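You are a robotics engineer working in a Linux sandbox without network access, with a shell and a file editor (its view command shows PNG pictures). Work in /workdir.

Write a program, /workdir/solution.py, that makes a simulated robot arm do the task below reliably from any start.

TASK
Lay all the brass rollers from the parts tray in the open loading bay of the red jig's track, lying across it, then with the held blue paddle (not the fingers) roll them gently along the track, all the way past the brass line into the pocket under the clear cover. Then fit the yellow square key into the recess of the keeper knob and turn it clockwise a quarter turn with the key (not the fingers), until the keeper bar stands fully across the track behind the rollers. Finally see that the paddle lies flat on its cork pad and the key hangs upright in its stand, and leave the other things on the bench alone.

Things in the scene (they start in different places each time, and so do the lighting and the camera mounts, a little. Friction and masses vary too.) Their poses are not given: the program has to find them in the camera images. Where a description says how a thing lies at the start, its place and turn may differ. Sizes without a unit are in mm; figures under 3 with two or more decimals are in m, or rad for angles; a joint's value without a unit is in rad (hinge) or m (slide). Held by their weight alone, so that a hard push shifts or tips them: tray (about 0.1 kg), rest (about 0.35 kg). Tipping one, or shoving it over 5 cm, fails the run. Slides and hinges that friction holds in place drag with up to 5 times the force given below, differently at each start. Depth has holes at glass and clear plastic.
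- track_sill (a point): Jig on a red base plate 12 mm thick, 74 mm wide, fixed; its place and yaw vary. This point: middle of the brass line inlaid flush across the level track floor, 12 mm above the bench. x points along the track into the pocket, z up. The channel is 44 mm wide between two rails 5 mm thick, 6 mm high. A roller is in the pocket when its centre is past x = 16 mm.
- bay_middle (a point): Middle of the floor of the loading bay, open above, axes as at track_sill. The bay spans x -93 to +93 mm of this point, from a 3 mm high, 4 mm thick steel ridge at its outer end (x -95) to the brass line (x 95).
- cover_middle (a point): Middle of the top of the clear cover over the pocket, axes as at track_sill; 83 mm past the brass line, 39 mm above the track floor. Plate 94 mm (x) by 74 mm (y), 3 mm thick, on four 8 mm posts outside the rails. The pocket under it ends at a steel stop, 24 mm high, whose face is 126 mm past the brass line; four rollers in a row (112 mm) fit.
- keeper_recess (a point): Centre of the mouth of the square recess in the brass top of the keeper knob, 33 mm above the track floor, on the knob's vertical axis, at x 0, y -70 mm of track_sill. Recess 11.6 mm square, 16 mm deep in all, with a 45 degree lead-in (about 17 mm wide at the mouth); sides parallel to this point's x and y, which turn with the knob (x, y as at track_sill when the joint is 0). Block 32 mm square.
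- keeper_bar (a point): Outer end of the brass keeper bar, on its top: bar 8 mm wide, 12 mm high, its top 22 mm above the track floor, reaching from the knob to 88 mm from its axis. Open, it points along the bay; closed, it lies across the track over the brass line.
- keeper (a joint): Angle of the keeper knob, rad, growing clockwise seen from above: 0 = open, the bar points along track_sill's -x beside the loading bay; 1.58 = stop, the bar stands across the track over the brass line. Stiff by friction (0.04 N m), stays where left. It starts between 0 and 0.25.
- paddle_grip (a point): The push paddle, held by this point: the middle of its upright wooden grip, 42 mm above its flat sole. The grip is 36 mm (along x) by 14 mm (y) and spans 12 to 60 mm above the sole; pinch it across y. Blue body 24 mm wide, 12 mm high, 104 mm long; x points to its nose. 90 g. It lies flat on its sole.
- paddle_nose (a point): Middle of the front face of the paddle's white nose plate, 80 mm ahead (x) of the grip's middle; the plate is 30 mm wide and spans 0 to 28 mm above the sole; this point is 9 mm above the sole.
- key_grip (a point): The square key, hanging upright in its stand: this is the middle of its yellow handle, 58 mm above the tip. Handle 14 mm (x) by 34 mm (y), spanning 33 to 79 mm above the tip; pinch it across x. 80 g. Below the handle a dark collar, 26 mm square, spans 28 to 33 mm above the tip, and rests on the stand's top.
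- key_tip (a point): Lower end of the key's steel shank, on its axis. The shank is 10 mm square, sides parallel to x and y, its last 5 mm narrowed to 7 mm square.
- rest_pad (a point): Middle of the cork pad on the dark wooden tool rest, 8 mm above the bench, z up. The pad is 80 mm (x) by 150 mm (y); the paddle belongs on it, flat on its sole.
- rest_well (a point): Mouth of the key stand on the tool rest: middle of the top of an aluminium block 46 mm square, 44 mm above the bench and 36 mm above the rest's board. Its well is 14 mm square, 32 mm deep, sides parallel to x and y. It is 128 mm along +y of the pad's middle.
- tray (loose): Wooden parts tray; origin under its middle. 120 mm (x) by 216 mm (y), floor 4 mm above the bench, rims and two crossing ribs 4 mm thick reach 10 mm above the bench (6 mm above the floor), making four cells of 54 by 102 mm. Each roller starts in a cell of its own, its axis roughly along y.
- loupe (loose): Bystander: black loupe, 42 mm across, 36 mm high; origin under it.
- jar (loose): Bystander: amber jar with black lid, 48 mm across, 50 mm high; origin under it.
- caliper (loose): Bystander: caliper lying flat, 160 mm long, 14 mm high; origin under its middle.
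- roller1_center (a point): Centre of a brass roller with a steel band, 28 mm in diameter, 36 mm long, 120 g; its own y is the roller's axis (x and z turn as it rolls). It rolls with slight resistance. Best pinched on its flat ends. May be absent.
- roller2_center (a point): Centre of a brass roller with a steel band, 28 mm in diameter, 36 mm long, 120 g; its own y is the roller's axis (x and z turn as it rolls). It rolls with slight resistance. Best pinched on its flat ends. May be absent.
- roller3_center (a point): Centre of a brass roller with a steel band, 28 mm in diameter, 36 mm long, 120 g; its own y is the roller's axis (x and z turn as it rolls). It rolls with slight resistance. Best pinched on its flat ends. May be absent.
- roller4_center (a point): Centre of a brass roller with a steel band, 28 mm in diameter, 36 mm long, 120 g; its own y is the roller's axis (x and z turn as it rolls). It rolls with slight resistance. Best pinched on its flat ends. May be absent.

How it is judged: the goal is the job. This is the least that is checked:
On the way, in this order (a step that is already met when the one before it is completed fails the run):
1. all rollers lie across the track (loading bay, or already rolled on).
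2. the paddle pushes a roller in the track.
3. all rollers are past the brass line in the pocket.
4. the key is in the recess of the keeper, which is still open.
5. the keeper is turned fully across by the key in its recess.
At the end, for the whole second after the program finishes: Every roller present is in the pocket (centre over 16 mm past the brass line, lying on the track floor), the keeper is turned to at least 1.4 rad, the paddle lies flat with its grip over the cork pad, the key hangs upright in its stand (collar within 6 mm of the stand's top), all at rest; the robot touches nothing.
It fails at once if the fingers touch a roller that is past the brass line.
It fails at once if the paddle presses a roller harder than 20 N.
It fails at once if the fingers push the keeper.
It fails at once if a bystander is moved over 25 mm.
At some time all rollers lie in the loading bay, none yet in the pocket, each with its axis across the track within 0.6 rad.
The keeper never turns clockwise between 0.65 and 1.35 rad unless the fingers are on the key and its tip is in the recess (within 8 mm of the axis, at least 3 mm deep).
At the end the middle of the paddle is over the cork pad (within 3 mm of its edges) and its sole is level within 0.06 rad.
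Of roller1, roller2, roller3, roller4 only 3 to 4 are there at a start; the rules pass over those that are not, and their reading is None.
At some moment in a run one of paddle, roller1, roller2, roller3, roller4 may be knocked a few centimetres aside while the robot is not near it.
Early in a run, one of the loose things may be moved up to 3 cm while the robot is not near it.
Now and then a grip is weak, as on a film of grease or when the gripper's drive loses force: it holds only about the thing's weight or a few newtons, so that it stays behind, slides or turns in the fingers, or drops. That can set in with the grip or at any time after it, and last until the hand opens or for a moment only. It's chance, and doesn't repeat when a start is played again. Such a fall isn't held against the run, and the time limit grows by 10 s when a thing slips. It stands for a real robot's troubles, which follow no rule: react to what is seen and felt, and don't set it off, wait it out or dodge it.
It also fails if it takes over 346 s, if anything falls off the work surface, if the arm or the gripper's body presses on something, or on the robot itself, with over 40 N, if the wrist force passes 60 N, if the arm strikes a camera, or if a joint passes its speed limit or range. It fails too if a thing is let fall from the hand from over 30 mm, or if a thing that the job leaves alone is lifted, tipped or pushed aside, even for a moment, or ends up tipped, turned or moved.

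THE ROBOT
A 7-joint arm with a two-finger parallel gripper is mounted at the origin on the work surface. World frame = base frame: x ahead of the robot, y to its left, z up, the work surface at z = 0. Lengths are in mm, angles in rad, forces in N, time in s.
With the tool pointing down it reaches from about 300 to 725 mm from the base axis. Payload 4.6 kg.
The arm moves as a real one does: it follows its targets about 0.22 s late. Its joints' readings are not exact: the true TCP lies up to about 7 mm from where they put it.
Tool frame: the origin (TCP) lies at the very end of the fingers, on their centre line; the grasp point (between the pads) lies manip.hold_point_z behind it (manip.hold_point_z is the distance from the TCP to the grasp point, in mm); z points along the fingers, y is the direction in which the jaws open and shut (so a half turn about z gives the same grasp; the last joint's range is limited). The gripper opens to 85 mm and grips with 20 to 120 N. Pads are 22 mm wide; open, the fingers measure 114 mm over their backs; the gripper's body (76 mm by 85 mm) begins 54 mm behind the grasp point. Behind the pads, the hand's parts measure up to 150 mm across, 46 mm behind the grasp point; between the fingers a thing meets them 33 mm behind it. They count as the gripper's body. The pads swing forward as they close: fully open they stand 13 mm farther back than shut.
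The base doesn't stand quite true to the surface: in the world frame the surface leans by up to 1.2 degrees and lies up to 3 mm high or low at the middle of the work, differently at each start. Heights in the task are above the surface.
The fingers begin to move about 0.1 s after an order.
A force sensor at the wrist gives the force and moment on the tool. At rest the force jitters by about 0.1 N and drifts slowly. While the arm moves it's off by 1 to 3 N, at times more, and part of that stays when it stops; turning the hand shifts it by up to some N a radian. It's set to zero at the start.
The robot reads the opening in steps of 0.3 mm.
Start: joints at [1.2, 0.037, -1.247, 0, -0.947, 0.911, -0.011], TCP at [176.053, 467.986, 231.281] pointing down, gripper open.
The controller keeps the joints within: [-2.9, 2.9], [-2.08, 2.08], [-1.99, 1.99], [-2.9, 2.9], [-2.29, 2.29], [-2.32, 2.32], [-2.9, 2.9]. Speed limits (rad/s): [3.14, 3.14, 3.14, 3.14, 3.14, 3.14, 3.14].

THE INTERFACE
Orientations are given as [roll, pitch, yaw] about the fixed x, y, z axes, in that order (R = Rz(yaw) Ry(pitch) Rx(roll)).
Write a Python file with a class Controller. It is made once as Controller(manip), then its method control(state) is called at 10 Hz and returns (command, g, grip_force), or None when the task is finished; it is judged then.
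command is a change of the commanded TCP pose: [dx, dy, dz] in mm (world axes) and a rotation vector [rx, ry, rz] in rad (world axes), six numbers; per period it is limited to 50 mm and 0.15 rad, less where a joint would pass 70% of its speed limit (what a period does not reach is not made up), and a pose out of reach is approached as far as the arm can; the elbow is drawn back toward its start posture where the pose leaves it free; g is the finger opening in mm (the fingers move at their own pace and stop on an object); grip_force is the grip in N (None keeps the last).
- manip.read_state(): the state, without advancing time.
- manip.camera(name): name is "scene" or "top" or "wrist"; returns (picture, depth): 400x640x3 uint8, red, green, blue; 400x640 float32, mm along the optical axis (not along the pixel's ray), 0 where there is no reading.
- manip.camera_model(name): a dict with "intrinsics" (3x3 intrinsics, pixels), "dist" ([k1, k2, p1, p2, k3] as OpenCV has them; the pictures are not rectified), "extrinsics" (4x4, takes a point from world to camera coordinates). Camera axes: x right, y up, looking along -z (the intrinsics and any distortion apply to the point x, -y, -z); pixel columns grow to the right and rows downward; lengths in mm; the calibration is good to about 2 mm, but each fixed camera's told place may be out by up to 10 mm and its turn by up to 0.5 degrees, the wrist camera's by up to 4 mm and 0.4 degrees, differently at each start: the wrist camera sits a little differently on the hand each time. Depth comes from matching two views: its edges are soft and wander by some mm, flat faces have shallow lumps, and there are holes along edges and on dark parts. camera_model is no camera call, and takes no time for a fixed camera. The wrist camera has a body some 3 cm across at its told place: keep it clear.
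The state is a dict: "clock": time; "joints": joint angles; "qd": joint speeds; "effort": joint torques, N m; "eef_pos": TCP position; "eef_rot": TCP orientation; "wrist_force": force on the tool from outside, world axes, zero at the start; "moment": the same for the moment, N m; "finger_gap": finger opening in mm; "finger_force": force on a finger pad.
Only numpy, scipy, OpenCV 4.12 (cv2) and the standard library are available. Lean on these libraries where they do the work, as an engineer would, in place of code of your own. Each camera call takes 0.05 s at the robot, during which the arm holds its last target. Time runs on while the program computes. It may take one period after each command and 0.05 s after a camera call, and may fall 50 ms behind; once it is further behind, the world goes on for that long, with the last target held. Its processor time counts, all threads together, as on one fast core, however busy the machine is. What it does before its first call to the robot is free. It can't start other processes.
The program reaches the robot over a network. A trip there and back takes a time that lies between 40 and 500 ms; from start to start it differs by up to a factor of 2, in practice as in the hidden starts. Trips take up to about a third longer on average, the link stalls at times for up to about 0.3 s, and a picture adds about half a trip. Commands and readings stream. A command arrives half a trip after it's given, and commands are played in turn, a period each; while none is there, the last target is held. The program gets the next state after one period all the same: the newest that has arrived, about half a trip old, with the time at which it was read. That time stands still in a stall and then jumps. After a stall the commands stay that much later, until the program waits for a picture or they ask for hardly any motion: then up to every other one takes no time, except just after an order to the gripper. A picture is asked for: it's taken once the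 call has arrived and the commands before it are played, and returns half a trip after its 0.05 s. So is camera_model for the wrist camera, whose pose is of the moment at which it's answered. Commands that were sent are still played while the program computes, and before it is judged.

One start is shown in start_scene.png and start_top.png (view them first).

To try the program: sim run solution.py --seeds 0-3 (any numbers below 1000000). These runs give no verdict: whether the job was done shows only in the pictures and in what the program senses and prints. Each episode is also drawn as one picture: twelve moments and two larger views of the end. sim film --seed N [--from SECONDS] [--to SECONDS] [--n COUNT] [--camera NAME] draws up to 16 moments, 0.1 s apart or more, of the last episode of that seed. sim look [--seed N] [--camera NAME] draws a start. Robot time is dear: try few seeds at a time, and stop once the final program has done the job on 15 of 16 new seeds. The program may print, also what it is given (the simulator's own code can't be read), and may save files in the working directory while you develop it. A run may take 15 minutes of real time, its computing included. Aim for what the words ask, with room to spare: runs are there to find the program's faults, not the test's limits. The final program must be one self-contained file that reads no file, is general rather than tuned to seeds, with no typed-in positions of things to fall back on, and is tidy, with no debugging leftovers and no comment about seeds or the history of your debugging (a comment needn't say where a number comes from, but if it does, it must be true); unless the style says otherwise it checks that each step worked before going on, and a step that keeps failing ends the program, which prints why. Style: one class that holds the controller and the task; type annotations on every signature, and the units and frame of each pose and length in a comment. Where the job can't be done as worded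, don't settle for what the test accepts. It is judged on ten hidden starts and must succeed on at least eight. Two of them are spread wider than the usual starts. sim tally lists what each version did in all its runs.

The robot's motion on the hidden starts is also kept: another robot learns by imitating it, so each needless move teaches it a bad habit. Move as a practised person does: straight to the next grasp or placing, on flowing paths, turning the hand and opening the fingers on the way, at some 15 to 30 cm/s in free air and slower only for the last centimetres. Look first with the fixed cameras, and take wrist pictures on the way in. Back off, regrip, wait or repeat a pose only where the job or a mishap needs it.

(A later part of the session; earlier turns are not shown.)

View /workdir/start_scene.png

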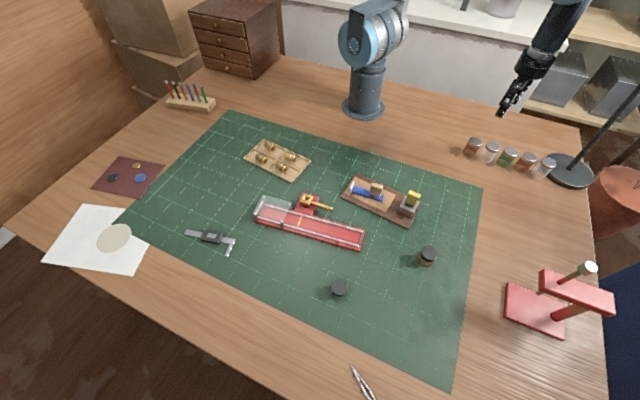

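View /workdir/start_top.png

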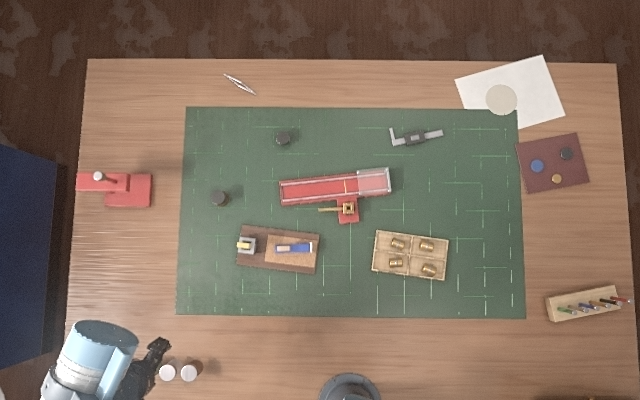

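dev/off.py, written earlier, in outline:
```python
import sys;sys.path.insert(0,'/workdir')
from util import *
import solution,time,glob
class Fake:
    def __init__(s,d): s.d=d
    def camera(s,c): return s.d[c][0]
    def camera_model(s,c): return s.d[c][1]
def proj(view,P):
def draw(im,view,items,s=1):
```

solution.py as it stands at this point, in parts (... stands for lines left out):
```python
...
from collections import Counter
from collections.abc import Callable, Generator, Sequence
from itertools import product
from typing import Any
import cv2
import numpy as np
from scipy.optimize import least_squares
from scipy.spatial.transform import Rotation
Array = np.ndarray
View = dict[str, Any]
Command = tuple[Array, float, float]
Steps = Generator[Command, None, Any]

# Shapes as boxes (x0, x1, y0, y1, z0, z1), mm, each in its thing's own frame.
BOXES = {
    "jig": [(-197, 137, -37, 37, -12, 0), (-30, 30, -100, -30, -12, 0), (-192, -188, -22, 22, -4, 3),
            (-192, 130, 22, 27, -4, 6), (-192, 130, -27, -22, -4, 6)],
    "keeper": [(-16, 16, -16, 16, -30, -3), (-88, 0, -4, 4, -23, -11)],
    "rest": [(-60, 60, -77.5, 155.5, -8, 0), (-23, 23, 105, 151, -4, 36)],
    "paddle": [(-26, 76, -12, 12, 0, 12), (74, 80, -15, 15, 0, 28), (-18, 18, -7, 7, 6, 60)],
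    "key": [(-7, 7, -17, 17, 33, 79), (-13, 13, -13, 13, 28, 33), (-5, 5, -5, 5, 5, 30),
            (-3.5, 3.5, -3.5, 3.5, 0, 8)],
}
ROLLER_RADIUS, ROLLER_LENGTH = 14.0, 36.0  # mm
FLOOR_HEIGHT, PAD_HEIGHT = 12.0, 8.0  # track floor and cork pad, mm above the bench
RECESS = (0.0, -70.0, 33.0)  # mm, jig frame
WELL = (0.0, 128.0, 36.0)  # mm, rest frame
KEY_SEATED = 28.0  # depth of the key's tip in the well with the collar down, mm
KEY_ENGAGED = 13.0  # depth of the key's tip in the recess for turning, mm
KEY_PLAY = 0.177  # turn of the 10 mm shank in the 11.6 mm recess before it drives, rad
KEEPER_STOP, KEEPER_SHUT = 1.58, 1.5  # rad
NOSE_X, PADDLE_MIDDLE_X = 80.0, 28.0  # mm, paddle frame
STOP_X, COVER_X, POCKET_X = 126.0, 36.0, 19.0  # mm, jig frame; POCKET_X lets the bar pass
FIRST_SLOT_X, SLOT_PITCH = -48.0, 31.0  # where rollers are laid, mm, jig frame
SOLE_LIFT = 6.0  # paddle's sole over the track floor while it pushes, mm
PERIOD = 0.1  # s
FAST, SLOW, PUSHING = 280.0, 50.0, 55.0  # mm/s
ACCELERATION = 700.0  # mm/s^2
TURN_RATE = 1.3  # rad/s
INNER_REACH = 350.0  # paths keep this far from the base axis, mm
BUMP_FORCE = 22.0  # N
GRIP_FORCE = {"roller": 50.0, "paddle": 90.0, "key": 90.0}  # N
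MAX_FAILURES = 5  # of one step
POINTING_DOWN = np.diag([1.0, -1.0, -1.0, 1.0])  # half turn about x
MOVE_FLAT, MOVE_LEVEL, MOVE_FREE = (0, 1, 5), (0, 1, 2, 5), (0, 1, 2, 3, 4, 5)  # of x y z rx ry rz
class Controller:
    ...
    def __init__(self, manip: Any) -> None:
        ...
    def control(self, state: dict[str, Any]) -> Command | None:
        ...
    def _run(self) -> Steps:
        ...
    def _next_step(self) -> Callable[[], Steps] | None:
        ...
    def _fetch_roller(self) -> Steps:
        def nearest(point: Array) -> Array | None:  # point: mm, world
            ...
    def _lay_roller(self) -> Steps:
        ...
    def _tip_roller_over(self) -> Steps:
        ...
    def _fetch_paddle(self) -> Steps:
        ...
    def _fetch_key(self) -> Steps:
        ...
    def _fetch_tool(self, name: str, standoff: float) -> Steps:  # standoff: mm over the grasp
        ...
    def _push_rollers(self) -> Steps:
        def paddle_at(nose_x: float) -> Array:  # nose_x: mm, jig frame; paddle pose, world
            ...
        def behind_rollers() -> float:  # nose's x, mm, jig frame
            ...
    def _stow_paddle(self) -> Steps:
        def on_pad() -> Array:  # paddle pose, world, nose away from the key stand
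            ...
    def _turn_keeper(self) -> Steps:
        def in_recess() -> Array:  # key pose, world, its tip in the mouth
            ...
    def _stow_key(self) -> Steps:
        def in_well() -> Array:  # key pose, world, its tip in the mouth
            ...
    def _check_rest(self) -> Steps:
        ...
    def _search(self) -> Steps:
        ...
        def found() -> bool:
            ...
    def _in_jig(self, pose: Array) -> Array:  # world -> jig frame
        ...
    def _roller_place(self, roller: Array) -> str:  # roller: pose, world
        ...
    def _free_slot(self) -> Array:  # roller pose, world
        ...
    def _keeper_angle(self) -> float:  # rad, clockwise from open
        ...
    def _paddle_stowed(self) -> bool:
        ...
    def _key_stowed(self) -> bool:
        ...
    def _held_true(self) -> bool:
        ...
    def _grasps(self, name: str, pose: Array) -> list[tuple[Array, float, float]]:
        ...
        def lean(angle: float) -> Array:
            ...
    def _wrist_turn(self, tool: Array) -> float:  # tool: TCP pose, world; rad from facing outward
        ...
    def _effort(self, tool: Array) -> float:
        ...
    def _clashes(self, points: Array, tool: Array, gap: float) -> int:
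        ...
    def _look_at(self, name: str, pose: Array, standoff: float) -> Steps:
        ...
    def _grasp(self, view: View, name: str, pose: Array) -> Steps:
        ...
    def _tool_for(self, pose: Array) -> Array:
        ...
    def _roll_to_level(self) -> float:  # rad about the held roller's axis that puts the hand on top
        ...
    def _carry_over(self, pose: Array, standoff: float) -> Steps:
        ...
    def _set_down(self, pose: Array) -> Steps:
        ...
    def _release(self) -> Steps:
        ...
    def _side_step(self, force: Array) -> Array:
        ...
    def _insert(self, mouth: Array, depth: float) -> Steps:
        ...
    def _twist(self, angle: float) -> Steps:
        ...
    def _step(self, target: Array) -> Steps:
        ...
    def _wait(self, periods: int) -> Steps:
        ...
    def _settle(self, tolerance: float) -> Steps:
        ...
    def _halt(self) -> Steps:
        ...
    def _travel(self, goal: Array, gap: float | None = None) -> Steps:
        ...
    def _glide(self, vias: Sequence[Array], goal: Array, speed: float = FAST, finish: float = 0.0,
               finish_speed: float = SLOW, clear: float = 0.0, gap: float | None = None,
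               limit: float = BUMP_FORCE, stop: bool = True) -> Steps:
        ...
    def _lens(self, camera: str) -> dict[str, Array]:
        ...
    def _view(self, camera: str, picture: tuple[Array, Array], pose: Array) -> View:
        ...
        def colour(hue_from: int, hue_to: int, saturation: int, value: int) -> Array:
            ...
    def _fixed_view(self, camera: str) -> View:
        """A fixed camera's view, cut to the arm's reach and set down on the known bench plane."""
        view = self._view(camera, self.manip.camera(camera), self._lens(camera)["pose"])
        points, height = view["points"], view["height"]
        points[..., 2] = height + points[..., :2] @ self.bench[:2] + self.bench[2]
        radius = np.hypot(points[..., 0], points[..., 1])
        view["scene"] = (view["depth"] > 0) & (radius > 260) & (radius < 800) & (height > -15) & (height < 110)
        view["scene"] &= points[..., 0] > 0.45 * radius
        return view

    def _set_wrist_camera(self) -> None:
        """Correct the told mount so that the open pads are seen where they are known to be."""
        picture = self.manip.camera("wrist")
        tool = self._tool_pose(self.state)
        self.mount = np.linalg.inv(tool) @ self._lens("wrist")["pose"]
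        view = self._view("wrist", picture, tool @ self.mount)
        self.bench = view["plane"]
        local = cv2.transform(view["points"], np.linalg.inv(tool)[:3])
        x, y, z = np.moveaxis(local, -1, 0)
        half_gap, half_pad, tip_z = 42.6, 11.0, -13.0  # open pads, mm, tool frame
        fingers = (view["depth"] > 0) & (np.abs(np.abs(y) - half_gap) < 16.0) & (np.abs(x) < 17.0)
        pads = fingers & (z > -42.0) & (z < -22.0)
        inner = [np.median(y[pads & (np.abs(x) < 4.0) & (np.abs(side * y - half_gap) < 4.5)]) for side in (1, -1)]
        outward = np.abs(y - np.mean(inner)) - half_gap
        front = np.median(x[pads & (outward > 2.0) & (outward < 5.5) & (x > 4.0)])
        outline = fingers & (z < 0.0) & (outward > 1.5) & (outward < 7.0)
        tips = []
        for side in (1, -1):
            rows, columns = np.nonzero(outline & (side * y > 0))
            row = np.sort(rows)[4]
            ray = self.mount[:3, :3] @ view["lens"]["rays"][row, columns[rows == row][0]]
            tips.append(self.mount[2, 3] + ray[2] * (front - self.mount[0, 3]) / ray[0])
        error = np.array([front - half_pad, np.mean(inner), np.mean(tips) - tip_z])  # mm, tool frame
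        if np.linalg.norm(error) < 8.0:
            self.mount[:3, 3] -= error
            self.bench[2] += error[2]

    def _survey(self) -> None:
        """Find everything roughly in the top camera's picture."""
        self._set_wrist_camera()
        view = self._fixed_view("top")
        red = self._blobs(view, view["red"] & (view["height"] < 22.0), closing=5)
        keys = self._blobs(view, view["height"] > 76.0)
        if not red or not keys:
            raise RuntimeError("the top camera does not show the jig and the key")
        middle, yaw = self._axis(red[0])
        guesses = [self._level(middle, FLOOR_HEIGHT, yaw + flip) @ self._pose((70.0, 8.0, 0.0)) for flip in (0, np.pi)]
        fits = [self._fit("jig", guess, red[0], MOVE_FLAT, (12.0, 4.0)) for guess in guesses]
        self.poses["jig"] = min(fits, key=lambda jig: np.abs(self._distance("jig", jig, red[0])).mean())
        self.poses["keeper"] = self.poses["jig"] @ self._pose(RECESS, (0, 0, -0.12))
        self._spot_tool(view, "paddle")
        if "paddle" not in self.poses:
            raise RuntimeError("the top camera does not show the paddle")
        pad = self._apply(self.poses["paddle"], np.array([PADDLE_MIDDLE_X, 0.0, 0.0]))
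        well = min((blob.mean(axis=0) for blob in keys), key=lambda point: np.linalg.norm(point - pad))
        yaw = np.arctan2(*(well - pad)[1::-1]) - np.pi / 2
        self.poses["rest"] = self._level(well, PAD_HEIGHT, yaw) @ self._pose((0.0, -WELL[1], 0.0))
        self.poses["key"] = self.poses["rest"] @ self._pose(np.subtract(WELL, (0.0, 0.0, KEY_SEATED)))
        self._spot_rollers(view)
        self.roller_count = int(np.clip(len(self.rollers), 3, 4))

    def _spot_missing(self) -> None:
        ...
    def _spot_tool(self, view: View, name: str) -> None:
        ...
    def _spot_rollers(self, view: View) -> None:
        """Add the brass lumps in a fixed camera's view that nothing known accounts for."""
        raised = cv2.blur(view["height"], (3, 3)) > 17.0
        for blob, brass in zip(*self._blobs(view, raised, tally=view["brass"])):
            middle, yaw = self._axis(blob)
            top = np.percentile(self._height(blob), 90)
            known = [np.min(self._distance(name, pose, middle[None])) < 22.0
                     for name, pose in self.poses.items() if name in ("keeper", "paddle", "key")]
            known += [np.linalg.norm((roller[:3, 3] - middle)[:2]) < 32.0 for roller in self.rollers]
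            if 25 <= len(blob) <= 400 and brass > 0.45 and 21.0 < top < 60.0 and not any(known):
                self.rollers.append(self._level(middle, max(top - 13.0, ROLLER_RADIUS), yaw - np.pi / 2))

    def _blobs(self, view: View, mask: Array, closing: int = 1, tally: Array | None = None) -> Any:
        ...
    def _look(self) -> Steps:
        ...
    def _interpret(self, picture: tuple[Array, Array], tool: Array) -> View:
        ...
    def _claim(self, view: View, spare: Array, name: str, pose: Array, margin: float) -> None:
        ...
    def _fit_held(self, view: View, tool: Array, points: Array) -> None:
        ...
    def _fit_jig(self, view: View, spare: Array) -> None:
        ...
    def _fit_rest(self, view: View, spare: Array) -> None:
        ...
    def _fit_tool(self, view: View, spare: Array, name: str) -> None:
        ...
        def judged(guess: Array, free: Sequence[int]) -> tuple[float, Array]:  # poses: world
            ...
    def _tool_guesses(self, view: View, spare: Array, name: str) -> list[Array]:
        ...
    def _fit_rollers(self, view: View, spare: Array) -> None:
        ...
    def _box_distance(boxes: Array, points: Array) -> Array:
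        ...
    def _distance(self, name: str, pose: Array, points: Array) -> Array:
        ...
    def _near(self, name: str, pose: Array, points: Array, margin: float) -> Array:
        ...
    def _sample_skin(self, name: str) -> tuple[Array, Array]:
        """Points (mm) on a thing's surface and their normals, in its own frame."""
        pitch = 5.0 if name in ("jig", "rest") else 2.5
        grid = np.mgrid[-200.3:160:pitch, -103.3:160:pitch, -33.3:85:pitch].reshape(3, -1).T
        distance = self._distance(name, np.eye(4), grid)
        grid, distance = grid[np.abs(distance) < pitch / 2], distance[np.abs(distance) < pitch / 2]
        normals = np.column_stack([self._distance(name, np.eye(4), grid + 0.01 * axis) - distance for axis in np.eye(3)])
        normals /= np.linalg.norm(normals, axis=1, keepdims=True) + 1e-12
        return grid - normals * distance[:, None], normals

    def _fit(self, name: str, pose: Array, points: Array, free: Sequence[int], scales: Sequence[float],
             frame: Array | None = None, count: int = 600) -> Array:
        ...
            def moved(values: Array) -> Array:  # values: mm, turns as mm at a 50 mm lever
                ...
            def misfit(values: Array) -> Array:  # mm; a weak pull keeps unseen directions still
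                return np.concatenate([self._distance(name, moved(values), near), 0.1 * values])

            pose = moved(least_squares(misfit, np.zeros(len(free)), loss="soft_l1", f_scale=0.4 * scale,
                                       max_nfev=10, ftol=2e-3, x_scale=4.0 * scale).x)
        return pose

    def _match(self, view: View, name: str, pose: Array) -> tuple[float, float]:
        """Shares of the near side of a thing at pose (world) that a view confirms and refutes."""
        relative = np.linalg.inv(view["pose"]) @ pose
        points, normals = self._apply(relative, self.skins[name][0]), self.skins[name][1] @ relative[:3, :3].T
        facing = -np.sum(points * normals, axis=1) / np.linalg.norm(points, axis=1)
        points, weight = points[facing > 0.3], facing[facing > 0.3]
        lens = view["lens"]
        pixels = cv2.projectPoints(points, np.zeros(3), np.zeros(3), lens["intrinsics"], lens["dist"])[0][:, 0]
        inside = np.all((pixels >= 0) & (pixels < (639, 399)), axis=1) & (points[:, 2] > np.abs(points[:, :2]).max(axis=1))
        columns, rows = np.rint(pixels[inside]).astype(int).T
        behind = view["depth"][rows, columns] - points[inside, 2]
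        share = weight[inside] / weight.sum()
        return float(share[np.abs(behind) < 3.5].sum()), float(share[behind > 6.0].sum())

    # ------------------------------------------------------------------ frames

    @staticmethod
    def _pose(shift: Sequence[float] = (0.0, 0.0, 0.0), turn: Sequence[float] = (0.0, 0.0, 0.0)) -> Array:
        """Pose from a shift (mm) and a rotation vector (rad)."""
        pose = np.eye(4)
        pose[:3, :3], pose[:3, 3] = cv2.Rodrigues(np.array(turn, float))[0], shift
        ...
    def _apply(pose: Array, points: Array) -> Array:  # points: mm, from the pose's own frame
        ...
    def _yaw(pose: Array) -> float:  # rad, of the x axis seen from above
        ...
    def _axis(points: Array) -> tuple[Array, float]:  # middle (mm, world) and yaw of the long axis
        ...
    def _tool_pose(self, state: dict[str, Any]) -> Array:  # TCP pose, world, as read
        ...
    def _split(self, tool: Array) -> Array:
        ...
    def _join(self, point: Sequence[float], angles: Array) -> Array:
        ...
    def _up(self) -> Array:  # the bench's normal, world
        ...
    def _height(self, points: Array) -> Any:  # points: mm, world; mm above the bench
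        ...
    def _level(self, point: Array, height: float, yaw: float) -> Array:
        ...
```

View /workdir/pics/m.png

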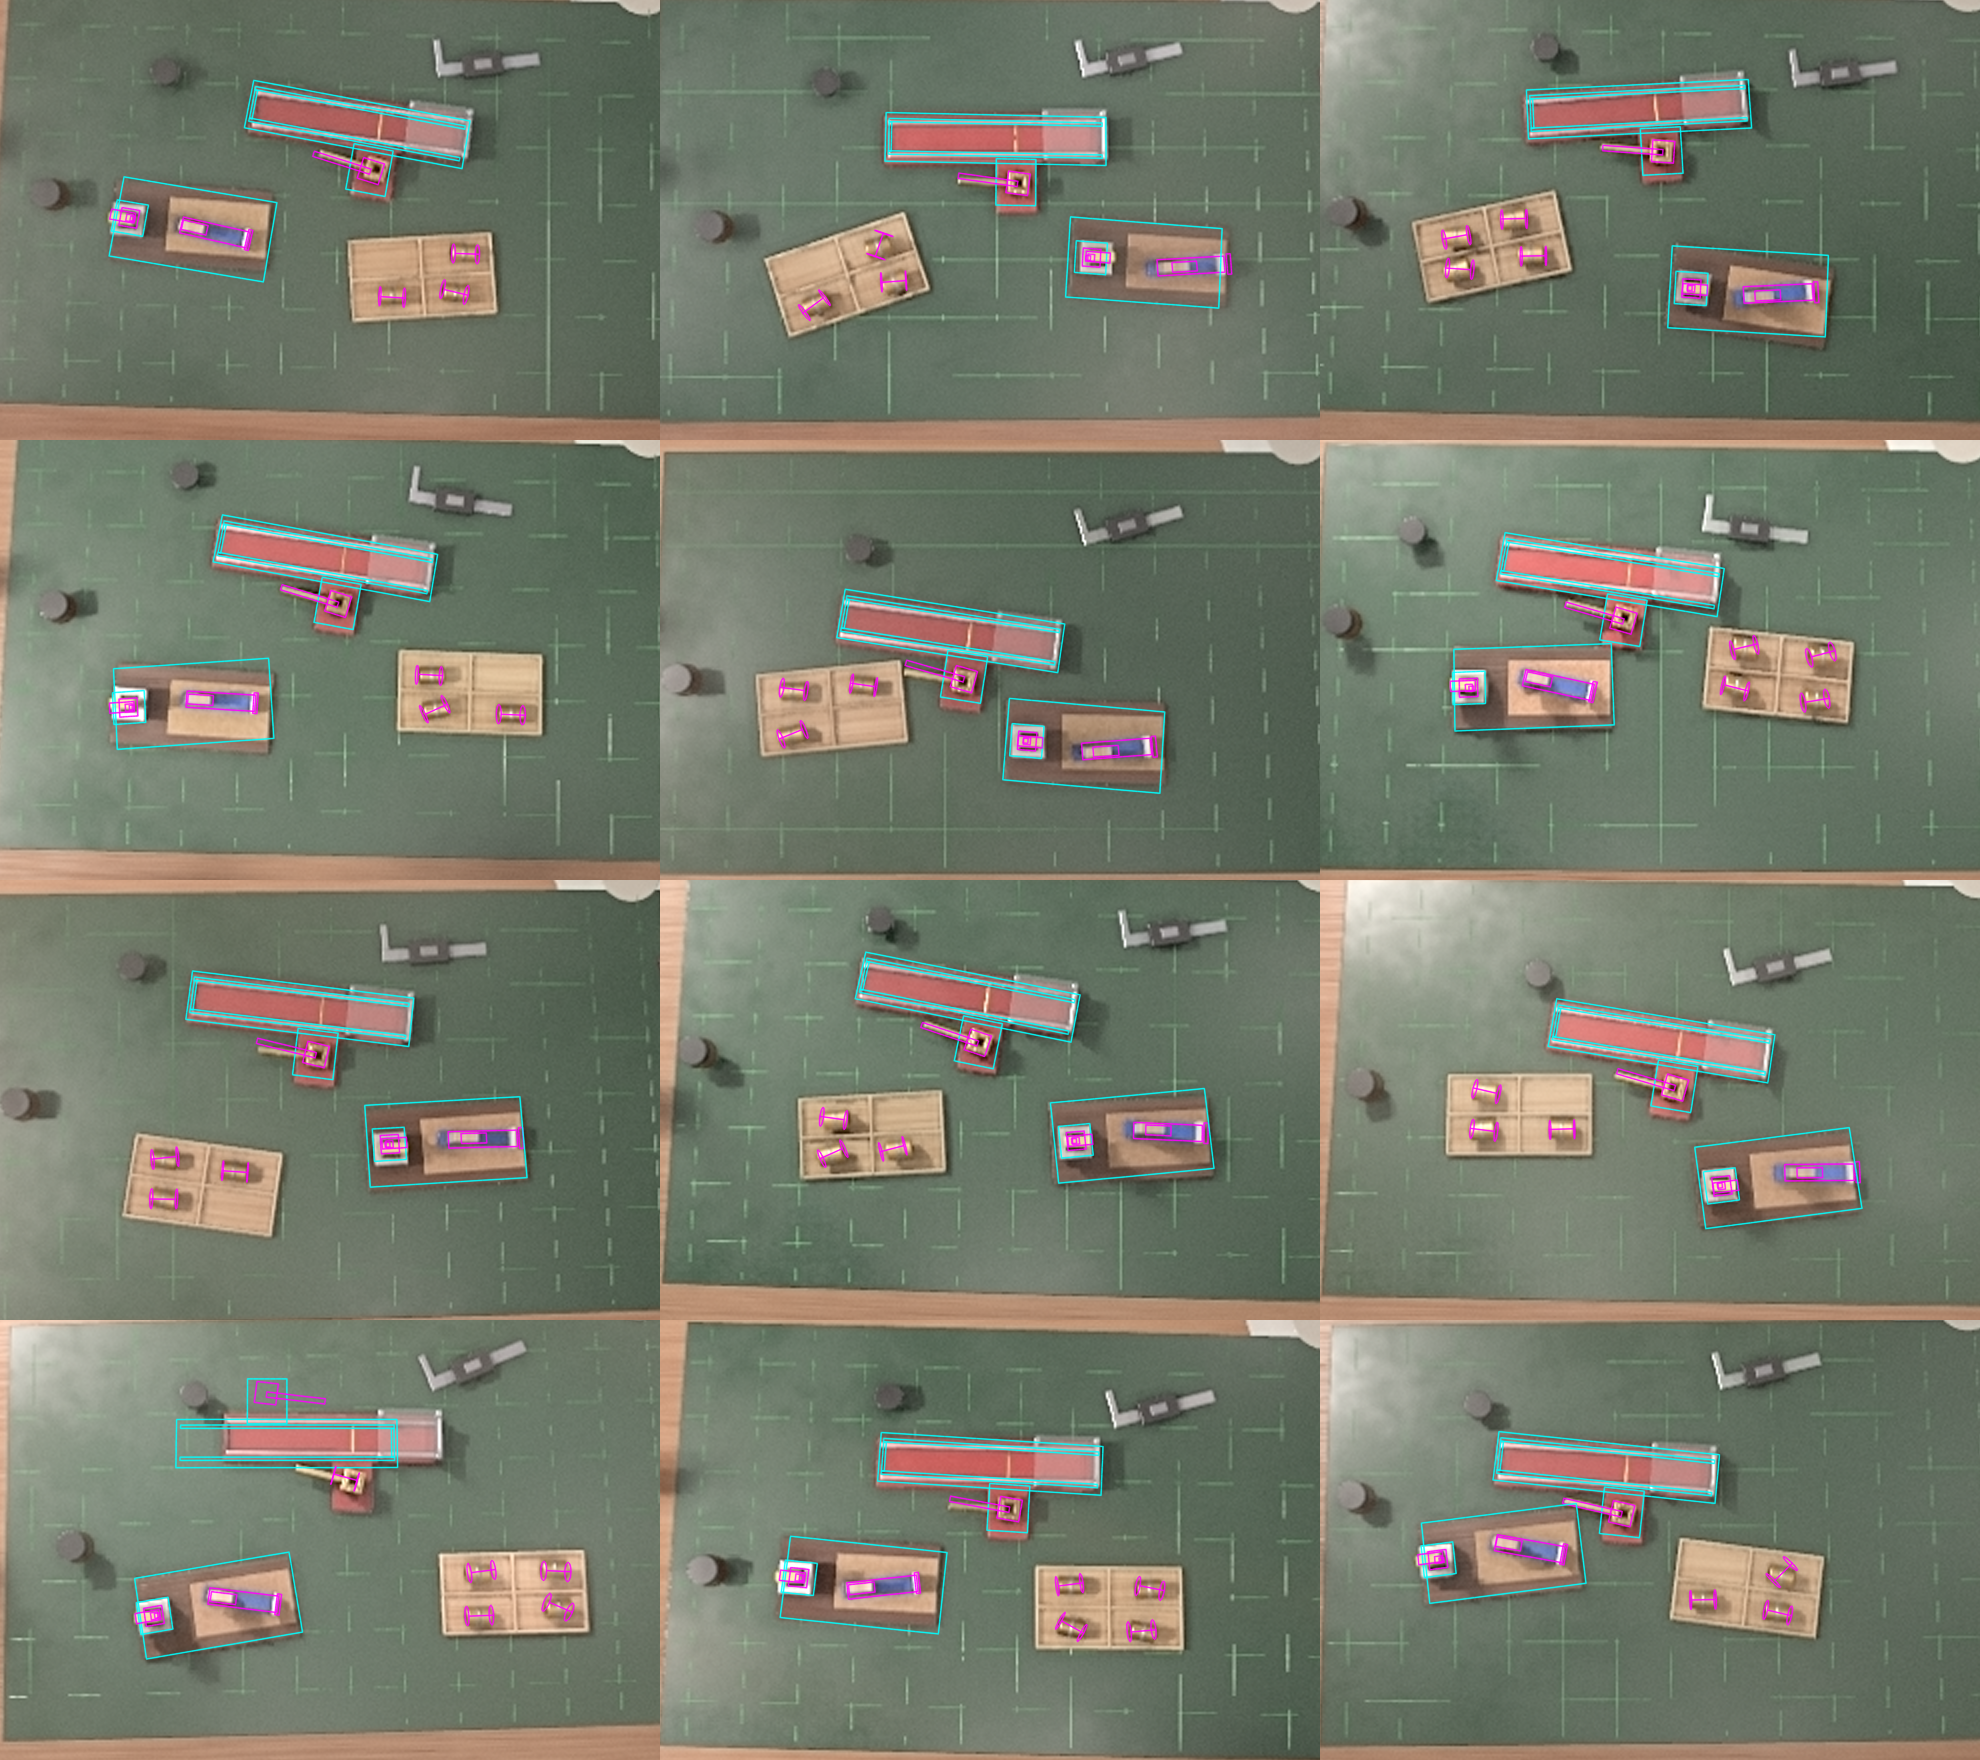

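```bash
cd /workdir; cat > dev/g.py <<'E'
from off import *
from scipy.optimize import minimize
from scipy.ndimage import map_coordinates
out=[];rows=[]
g=42.6
for f in sorted(glob.glob('data/s_*.pkl')):
    d=pickle.load(open(f,'rb'));c=solution.Controller(Fake(d));tool=pose(d['st'])
    M=np.linalg.inv(tool)@c._lens('wrist')['pose'];v=c._view('wrist',d['wrist'][0],tool@M)
    L=cv2.transform(v['points'],np.linalg.inv(tool)[:3])
    c.boxes['pads']=np.array([(-11,11,g,g+7.5,-50.5,-13),(-11,11,-g-7.5,-g,-50.5,-13)]);c.skins['pads']=c._sample_skin('pads')
    c.skins['pads']=(np.array([[-11,-50,-50],[11,50,-13.]]),None)
    x,y,z=np.moveaxis(L,-1,0)
    P=L[v['sound']&(z<0)&(z>-60)&(abs(x)<20)&(abs(abs(y)-g-2)<7)]
    T=c._fit('pads',np.eye(4),P,(0,1,2),(2.0,0.8,0.5),count=2000)
    im=cv2.GaussianBlur(cv2.cvtColor(d['wrist'][0][0],cv2.COLOR_RGB2Lab).astype(np.float32)*[1,2.5,2.5],(0,0),.8)
    segs=[]
    for s in(1,-1): segs+=[((11,s*(g+1.5),-13),(11,s*(g+6.5),-13)),((8,s*g,-13),(-9,s*g,-13)),((-11,s*g,-16),(-11,s*g,-38))]
    vv=dict(v,pose=M)
    def sc(t):
        r=0
        for a,b in segs:
            uv=proj(vv,np.linspace(a,b,12)+t);n=(uv[-1]-uv[0])[::-1]*[1,-1];n/=np.linalg.norm(n)
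            dd=np.stack([map_coordinates(im[...,k],(uv+n).T[::-1],order=1)-map_coordinates(im[...,k],(uv-n).T[::-1],order=1) for k in range(3)])
            r+=np.sqrt(np.linalg.norm(dd.mean(1)))
        return -r
    t0=T[:3,3];best=min((minimize(sc,t0+o,method='Nelder-Mead',options=dict(initial_simplex=t0+o+np.vstack([np.zeros(3),np.eye(3)*.6]),xatol=.03,fatol=.01)) for o in([0,0,0],[0,0,1.5],[0,0,-1.5])),key=lambda r:r.fun).x
    pt=(abs(x-t0[0]-6)<3)&(abs(abs(y-t0[1])-g-2.5)<2)&(z<-44)&(z>-58)&(v['depth']>0)
    print(t0,best,best-t0,round(np.median(z[pt]),2),pt.sum());rows.append(np.r_[t0,best,best-t0,np.median(z[pt])-best[2]])
    o=cv2.resize(d['wrist'][0][0][...,::-1].copy(),None,fx=3,fy=3,interpolation=cv2.INTER_CUBIC)
    for a,b in segs:
        uv=(proj(vv,np.linspace(a,b,2)+best)+.5)*3-.5;cv2.polylines(o,[(uv*8).astype(np.int32)],False,(255,255,0),1,cv2.LINE_AA,3)
    out.append(o[740:1100,660:1600])
print(np.mean(rows,0));print(np.std(rows,0))
cv2.imwrite('pics/m.png',tile(out[:6],2))
E
python3 dev/g.py
```

View /workdir/pics/m.png

```text
[-2.45 -2.87 -5.96] [-4.5  -3.55 -0.43] [-2.05 -0.68  5.54] -50.71 229
[ 0.42 -0.24 -8.36] [ 0.25 -0.47 -4.28] [-0.17 -0.23  4.08] -53.58 275
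[-1.89  0.66 -2.28] [-2.22  0.43 -3.49] [-0.33 -0.23 -1.22] -53.03 331
[-0.73 -0.21 -5.44] [-1.26 -0.39 -6.67] [-0.53 -0.17 -1.23] -55.8 229
[-1.55 -2.18 -1.38] [-1.31 -2.76 -3.12] [ 0.24 -0.58 -1.74] -52.13 274
[ 0.9  -0.17 -3.45] [ 1.22 -0.84 -5.1 ] [ 0.32 -0.67 -1.65] -53.77 262
[ 1.44 -0.69 -3.24] [ 0.78 -0.55 -4.39] [-0.67  0.13 -1.14] -53.98 244
[-2.29  0.07 -4.7 ] [-2.9   0.11 -5.7 ] [-0.6   0.04 -1.01] -55.16 253
[ 0.96 -4.09 -4.23] [-1.32 -4.45 -4.62] [-2.28 -0.36 -0.39] -54.87 276
[-1.81 -2.78 -2.24] [-3.99 -3.28 -2.63] [-2.18 -0.5  -0.39] -53.02 280
[ 3.09 -3.48 -0.31] [ 0.49 -4.16  0.12] [-2.6  -0.69  0.42] -50.84 208
[ 0.29  1.26 -4.4 ] [-1.12  1.62 -4.63] [-1.4   0.36 -0.23] -55.02 238
[ 2.38 -1.11 -4.28] [ 1.62 -1.54 -5.37] [-0.76 -0.43 -1.08] -54.89 269
[-4.02  1.14  0.08] [-3.51  0.6  -2.27] [ 0.52 -0.54 -2.35] -50.28 332
[-1.73  0.26 -0.53] [-1.38 -0.01 -3.3 ] [ 0.35 -0.27 -2.77] -51.17 263
[-2.26 -1.08 -3.96] [-2.91 -1.23 -5.64] [-0.65 -0.14 -1.68] -54.63 244
[ -0.58  -0.97  -3.42  -1.38  -1.28  -3.85  -0.8   -0.31  -0.43 -49.46]
[1.92 1.6  2.18 1.82 1.77 1.81 0.98 0.3  2.14 0.83]
```

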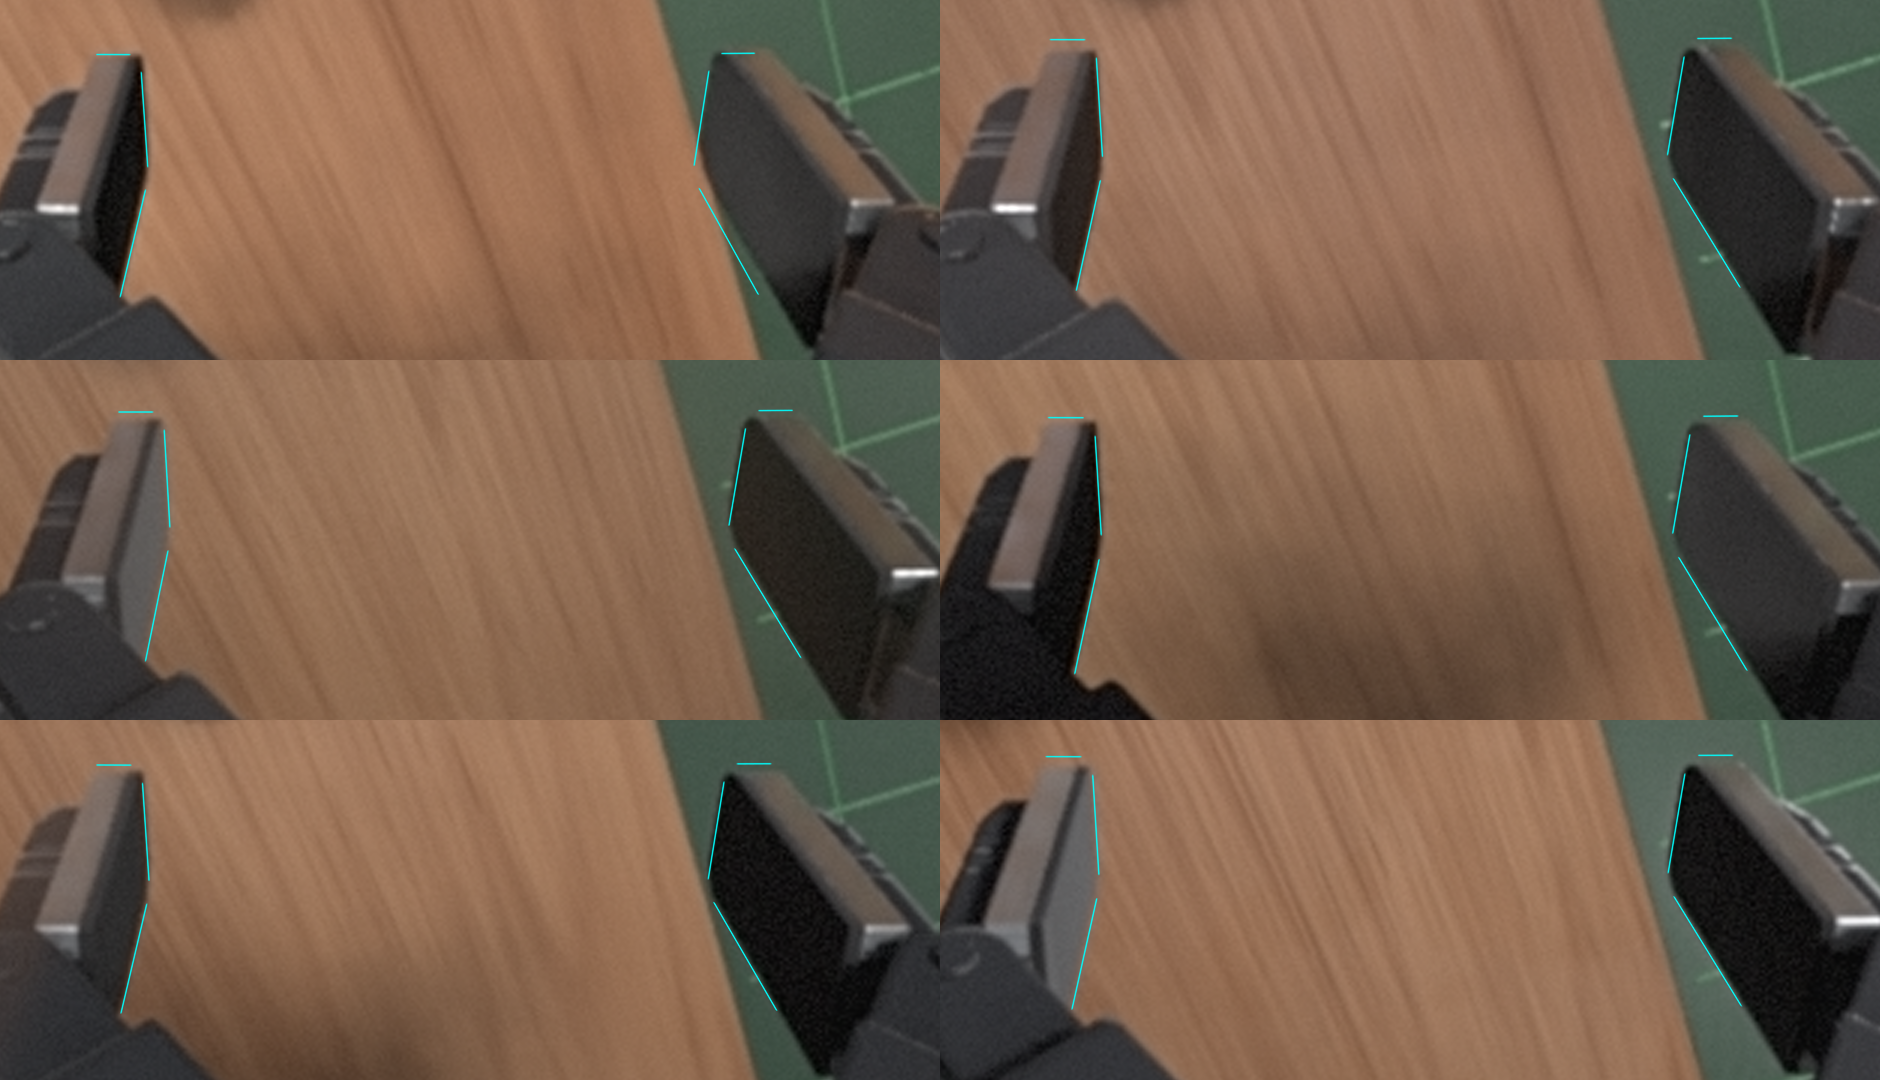

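```bash
cd /workdir; python3 - <<'E'
s=open('solution.py').read()
a=s.index("        half_gap, half_pad, tip_z");b=s.index("        if np.linalg.norm(error) < 8.0:")
s=s[:a]+'''        half_gap, front_x, top_z = 42.6, 11.0, -52.0  # faces of the open pads, mm, tool frame
        fingers = (view["depth"] > 0) & (np.abs(np.abs(y) - half_gap) < 16.0) & (np.abs(x) < 18.0)
        x, y, z = x[fingers], y[fingers], z[fingers]
        pads = (z > -44.0) & (z < -24.0)
        middle = np.mean([np.median(y[pads & (np.abs(x) < 3.5) & (np.abs(side * y - half_gap) < 6.0)])
                          for side in (1, -1)])
        outward = np.abs(y - middle) - half_gap
        front = np.median(x[pads & (outward > 2.0) & (outward < 5.5) & (x > 3.0)])
        top = np.median(z[(np.abs(x - front + 5.0) < 2.5) & (np.abs(outward - 2.5) < 2.0) & (np.abs(z - top_z) < 8.0)])
        error = np.array([front - front_x, middle, top - top_z])  # mm, tool frame
'''+s[b:]
s=s.replace("norm(error) < 8.0","norm(error) < 10.0")
s=s.replace('(-30, 30, -100, -30, -12, 0)','(-30, 30, -108, -30, -12, 0)')
a=s.index('        red = self._blobs(view, view["red"]');b=s.index('        self.poses["keeper"] = self.poses["jig"] @ self._pose(RECESS, (0, 0, -0.12))')
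s=s[:a]+'''        red = self._blobs(view, view["red"] & (view["height"] < 22.0), closing=5)
        keys = self._blobs(view, view["height"] > 76.0)
        if not red or not keys:
            raise RuntimeError("the top camera does not show the jig and the key")
        red = np.vstack([blob for blob in red if np.linalg.norm(blob.mean(axis=0) - red[0].mean(axis=0)) < 170.0])
        middle, yaw = self._axis(red)
        guesses = [self._level(middle, FLOOR_HEIGHT, yaw + flip + 0.12) @ self._pose((68.0, 10.0, 0.0))
                   for flip in (0.0, np.pi)]
        fits = [self._fit("jig", guess, red, MOVE_FLAT, (12.0, 4.0)) for guess in guesses]
        covers = [self._pixels(view, self._apply(jig, self.skins["cover"][0])) for jig in fits]
        self.poses["jig"] = fits[np.argmax([np.mean(view["depth"][cover[:2]] == 0) for cover in covers])]
'''+s[b:]
s=s.replace('''    "keeper": [(''','''    "cover": [(36, 130, -37, 37, 36, 39)],
    "keeper": [(''')
a=s.index('    def _match(');b=s.index('    # ------------------------------------------------------------------ frames')
s=s[:a]+'''    def _pixels(self, view: View, points: Array) -> tuple[Array, Array, Array, Array]:
        """Rows, columns and depths (mm) of those points (mm, world) in a picture, and which they are."""
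        local, lens = (points - view["pose"][:3, 3]) @ view["pose"][:3, :3], view["lens"]
        pixels = cv2.projectPoints(local, np.zeros(3), np.zeros(3), lens["intrinsics"], lens["dist"])[0][:, 0]
        inside = np.all((pixels >= 0) & (pixels < (639, 399)), axis=1) & (np.abs(local[:, :2]).max(axis=1) < 1.5 * local[:, 2])
        columns, rows = np.rint(pixels[inside]).astype(int).T
        return rows, columns, local[inside, 2], inside

    def _match(self, view: View, name: str, pose: Array) -> tuple[float, float]:
        """Shares of the near side of a thing at pose (world) that a view confirms and refutes."""
        points, normals = self._apply(pose, self.skins[name][0]), self.skins[name][1] @ pose[:3, :3].T
        sight = view["pose"][:3, 3] - points
        facing = np.sum(sight * normals, axis=1) / np.linalg.norm(sight, axis=1)
        points, weight = points[facing > 0.3], facing[facing > 0.3]
        rows, columns, depth, inside = self._pixels(view, points)
        behind = view["depth"][rows, columns] - depth
        share = weight[inside] / weight.sum()
        return float(share[np.abs(behind) < 3.5].sum()), float(share[behind > 6.0].sum())

'''+s[b:]
s=s.replace('''            if 25 <= len(blob) <= 400 and brass > 0.45''','''            compact = len(blob) >= 25 and np.percentile(np.linalg.norm((blob - middle)[:, :2], axis=1), 90) < 27.0
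            if compact and brass > 0.45''')
s=s.replace('''(radius < 800) & (height > -15) & (height < 110)
        view["scene"] &= points[..., 0] > 0.45 * radius''','''(radius < 860) & (height > -15) & (height < 110)
        view["scene"] &= (points[..., 0] > 0.45 * radius) & (np.abs(points[..., 1]) < 500)''')
s=s.replace('pitch = 5.0 if name in ("jig", "rest") else 2.5','pitch = 5.0 if name in ("jig", "cover", "rest") else 2.5')
open('solution.py','w').write(s)
E
python3 dev/off.py
cat > dev/dbg.py <<'E'

import pickle as _pk, time as _tm, os as _os
_Base=Controller
class Controller(_Base):
    def __init__(s,m):
        super().__init__(m); s.rec=[]; s.log=[]; s.tag=None; s.last=None
        cam=m.camera; outer=s
        class M:
            hold_point_z=m.hold_point_z
            read_state=staticmethod(m.read_state); camera_model=staticmethod(m.camera_model)
            @staticmethod
            def camera(n):
                p=cam(n)
                if n!='wrist' or not outer.rec: outer.rec.append(dict(kind=n,pic=p,t=outer.state['clock'],st=outer.state))
                return p
        s.manip=M
    def snap(s): return dict(poses={k:v.copy() for k,v in s.poses.items()},rollers=list(s.rollers),holding=s.holding,held=s.held.copy(),bench=s.bench.copy(),mount=s.mount.copy(),roller_count=s.roller_count,state=s.state,target=s.target,held_width=s.held_width)
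    def _interpret(s,picture,tool,*a,**k):
        r=dict(kind='look',pic=picture,tool=tool,pre=s.snap(),t=s.state['clock'],step=s.stepname()); s.rec.append(r);t=_tm.process_time()
        v=super()._interpret(picture,tool,*a,**k); r['post']=s.snap(); r['cpu']=_tm.process_time()-t
        return v
    def stepname(s):
        g=s.job;n=[]
        while g is not None and hasattr(g,'gi_code'): n.append(g.gi_code.co_name[1:]); g=g.gi_yieldfrom
        if len(n)>1: s.last=n
        return s.last
    def save(s):
        k='%d'%abs(s.lenses['top']['extrinsics'][0,3]*100)
        print('log',k,'t=%.1f'%s.state['clock'])
        _pk.dump(dict(rec=s.rec,log=s.log,lenses={n:{a:b for a,b in l.items() if a!='rays'} for n,l in s.lenses.items()}),open(f'/workdir/data/r_{k}.pkl','wb'))
    def control(s,st):
        try: r=super().control(st)
        except Exception:
            import traceback;print(traceback.format_exc());r=None
        s.log.append((st,s.target,s.gap,s.stepname(),s.holding))
        if len(s.log)==1: print('log','%d'%abs(s.lenses['top']['extrinsics'][0,3]*100))
        if r is None: s.save()
        return r
E
cat > dev/cal.py <<'E'
    def _run(s):
        np.set_printoptions(precision=2,suppress=True)
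        s.target=s._tool_pose(s.state); s._survey(); print('corr',s.mount[:3,3]-[84.68,-20.75,-143.75])
        for yaw in (-1.57,0,1.57):
            K=s.poses['keeper']; p=K[:3,3]-15*np.array([np.cos(yaw),np.sin(yaw),0])
            yield from s._travel(s._level(p,105,yaw)@POINTING_DOWN,gap=40)
            yield from s._settle(.7); yield from s._look()
            print(yaw,s.poses['keeper'][:3,3],s._in_jig(s.poses['keeper'])[:3,3],round(s._keeper_angle(),3),round(s._yaw(s.poses['jig']),4),round(s.rec[-1]['cpu'],2))
        J=s.poses['jig']@s._pose((-100,0,0))
        yield from s._travel(J@s._pose((0,0,65),(0,0,np.pi))@POINTING_DOWN,gap=0); yield from s._look()
        J=s.poses['jig']@s._pose((-100,0,0),(0,0,np.pi))
        yield from s._glide([],J@s._pose((0,0,6))@POINTING_DOWN); yield from s._settle(.5); f0=s.state['wrist_force'];o=[]
        for i in range(50):
            yield from s._step(s._pose((0,0,-.3))@s.target)
            f=(s.state['wrist_force']-f0)[2]
            if f>.7:o.append((round((s.state['eef_pos']-J[:3,3])[2],2),round((s.target-J)[2,3],2),round(f,1)))
            if f>10: break
        print(np.array(o).tolist())
        yield from s._step(s._pose((0,0,5))@s.target); yield from s._wait(3)
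E
cat solution.py dev/dbg.py dev/cal.py > dev/t.py; sim run dev/t.py --seeds 10-12
```

```text
0.35 [ 2.46  3.15 -1.42] 3 [671.7  -62.09] -1.75 [array([-339.,   20.])] [2.9, 3.1, 3.1]
0.35 [-0.54  0.45  1.39] 3 [665.18 -39.48] -1.58 [array([-287.,   76.])] [0.6, 1.2, 0.1]
0.35 [ 1.85 -0.48  1.18] 4 [700.29  14.06] -1.51 [array([-164.,   99.])] [3.1, 0.0, 0.0, 0.2]
0.35 [0.73 0.25 4.15] 3 [686.    -1.94] -1.75 [array([-265.,   80.])] [3.1, 3.1, 0.4]
0.36 [ 1.5   2.38 -0.03] 3 [608.49  48.93] -1.73 [array([-192.,   97.])] [0.4, 3.0, 3.0]
0.34 [-0.83  0.7   1.54] 4 [682.17  51.39] -1.72 [array([-331.,   15.])] [0.2, 0.2, 2.9, 0.3]
0.35 [-1.37  0.6   2.13] 3 [700.55  25.1 ] -1.75 [array([-287.,   26.])] [3.1, 3.1, 0.1]
0.34 [2.39 0.16 3.21] 3 [684.07  49.56] -1.77 [array([-188.,   84.])] [0.3, 0.4, 3.0]
0.34 [-0.94  4.27  2.94] 3 [623.43  -2.23] -1.76 [array([-234.,   65.])] [0.0, 2.9, 3.0]
0.35 [1.77 2.88 1.02] 4 [674.13 -24.38] -1.67 [array([-256.,   51.])] [2.7, 3.1, 0.0, 0.1]
0.36 [-3.04  3.56 -1.1 ] 4 [665.53  27.26] -1.6 [array([-191.,   90.])] [2.7, 0.2, 3.0, 0.1]
0.36 [-0.26 -1.4   3.35] 3 [663.85  68.3 ] -1.67 [array([-225.,   75.])] [0.8, 2.9, 0.0]
0.35 [-2.32  1.31  3.07] 3 [688.96  -9.56] -1.68 [array([-263.,   28.])] [0.1, 2.8, 0.4]
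0.36 [ 3.95 -0.64 -1.83] 4 [662.96 -38.02] -1.76 [array([-279.,    4.])] [3.0, 3.0, 0.0, 0.1]
0.35 [ 1.66 -0.08 -0.77] 4 [665.4    6.18] -1.59 [array([-211.,  106.])] [0.3, 0.3, 3.1, 2.8]
0.36 [2.3  1.3  2.63] 4 [631.98   1.57] -1.67 [array([-235.,   62.])] [0.5, 0.1, 2.9, 0.4]
seed 10: ran (18.27 s, 0.3 s of it while the program computed)
  peaks (forces smoothed over 0.04 s; joint_speed as a share of its limit): {'wrist_N': 23.41, 'joint_speed': 0.4}
  printed:
    corr [ 2.41  3.12 -1.3 ]
    log 3723
    -1.57 [617.73 -56.8   50.69] [  2.35 -68.28  33.  ] 0.111 -1.6665 0.09
    0 [616.68 -57.01  50.45] [  2.35 -68.28  33.  ] 0.111 -1.6695 0.08
    1.57 [613.51 -53.87  50.31] [ -1.22 -71.65  33.  ] 0.205 -1.6695 0.06
    [[-1.01, -2.4, 2.6], [-1.03, -2.7, 5.9], [-1.04, -3.0, 8.6], [-1.05, -3.3, 12.8]]
    log 3723 t=16.8
seed 11: ran (17.9 s, 0.17 s of it while the program computed)
  peaks (forces smoothed over 0.04 s; joint_speed as a share of its limit): {'wrist_N': 21.15, 'joint_speed': 0.4}
  printed:
    corr [ 4.03 -0.7  -1.67]
    log 7906
    -1.57 [613.5  -27.83  46.89] [ -0. -70.  33.] 0.12 -1.7114 0.09
    0 [614.58 -26.45  46.87] [ -0.33 -68.83  33.  ] 0.025 -1.7097 0.08
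    1.57 [610.9  -26.22  46.68] [ -1.19 -73.28  33.  ] 0.073 -1.7069 0.06
    [[-0.03, -1.5, 3.4], [-0.04, -1.8, 6.7], [-0.05, -2.1, 10.9]]
    log 7906 t=16.4
seed 12: ran (19.02 s, 0.3 s of it while the program computed)
  peaks (forces smoothed over 0.04 s; joint_speed as a share of its limit): {'wrist_N': 24.08, 'joint_speed': 0.4}
  printed:
    corr [-0.97  0.68  1.7 ]
    log 5787
    -1.57 [622.32  56.25  51.21] [  0. -70.  33.] 0.12 -1.6624 0.07
    0 [622.51  57.27  51.37] [  0.06 -68.99  33.  ] 0.129 -1.6643 0.09
    1.57 [618.96  55.95  51.09] [ -0.96 -72.49  33.  ] 0.191 -1.6639 0.07
    [[-0.62, -2.4, 3.6], [-0.64, -2.7, 8.3], [-0.65, -3.0, 12.2]]
    log 5787 t=17.5
seed 10 drawn, picture: /workdir/pics/film_21_10.png
seed 11 drawn, picture: /workdir/pics/film_21_11.png
seed 12 drawn, picture: /workdir/pics/film_21_12.png
3 run
```

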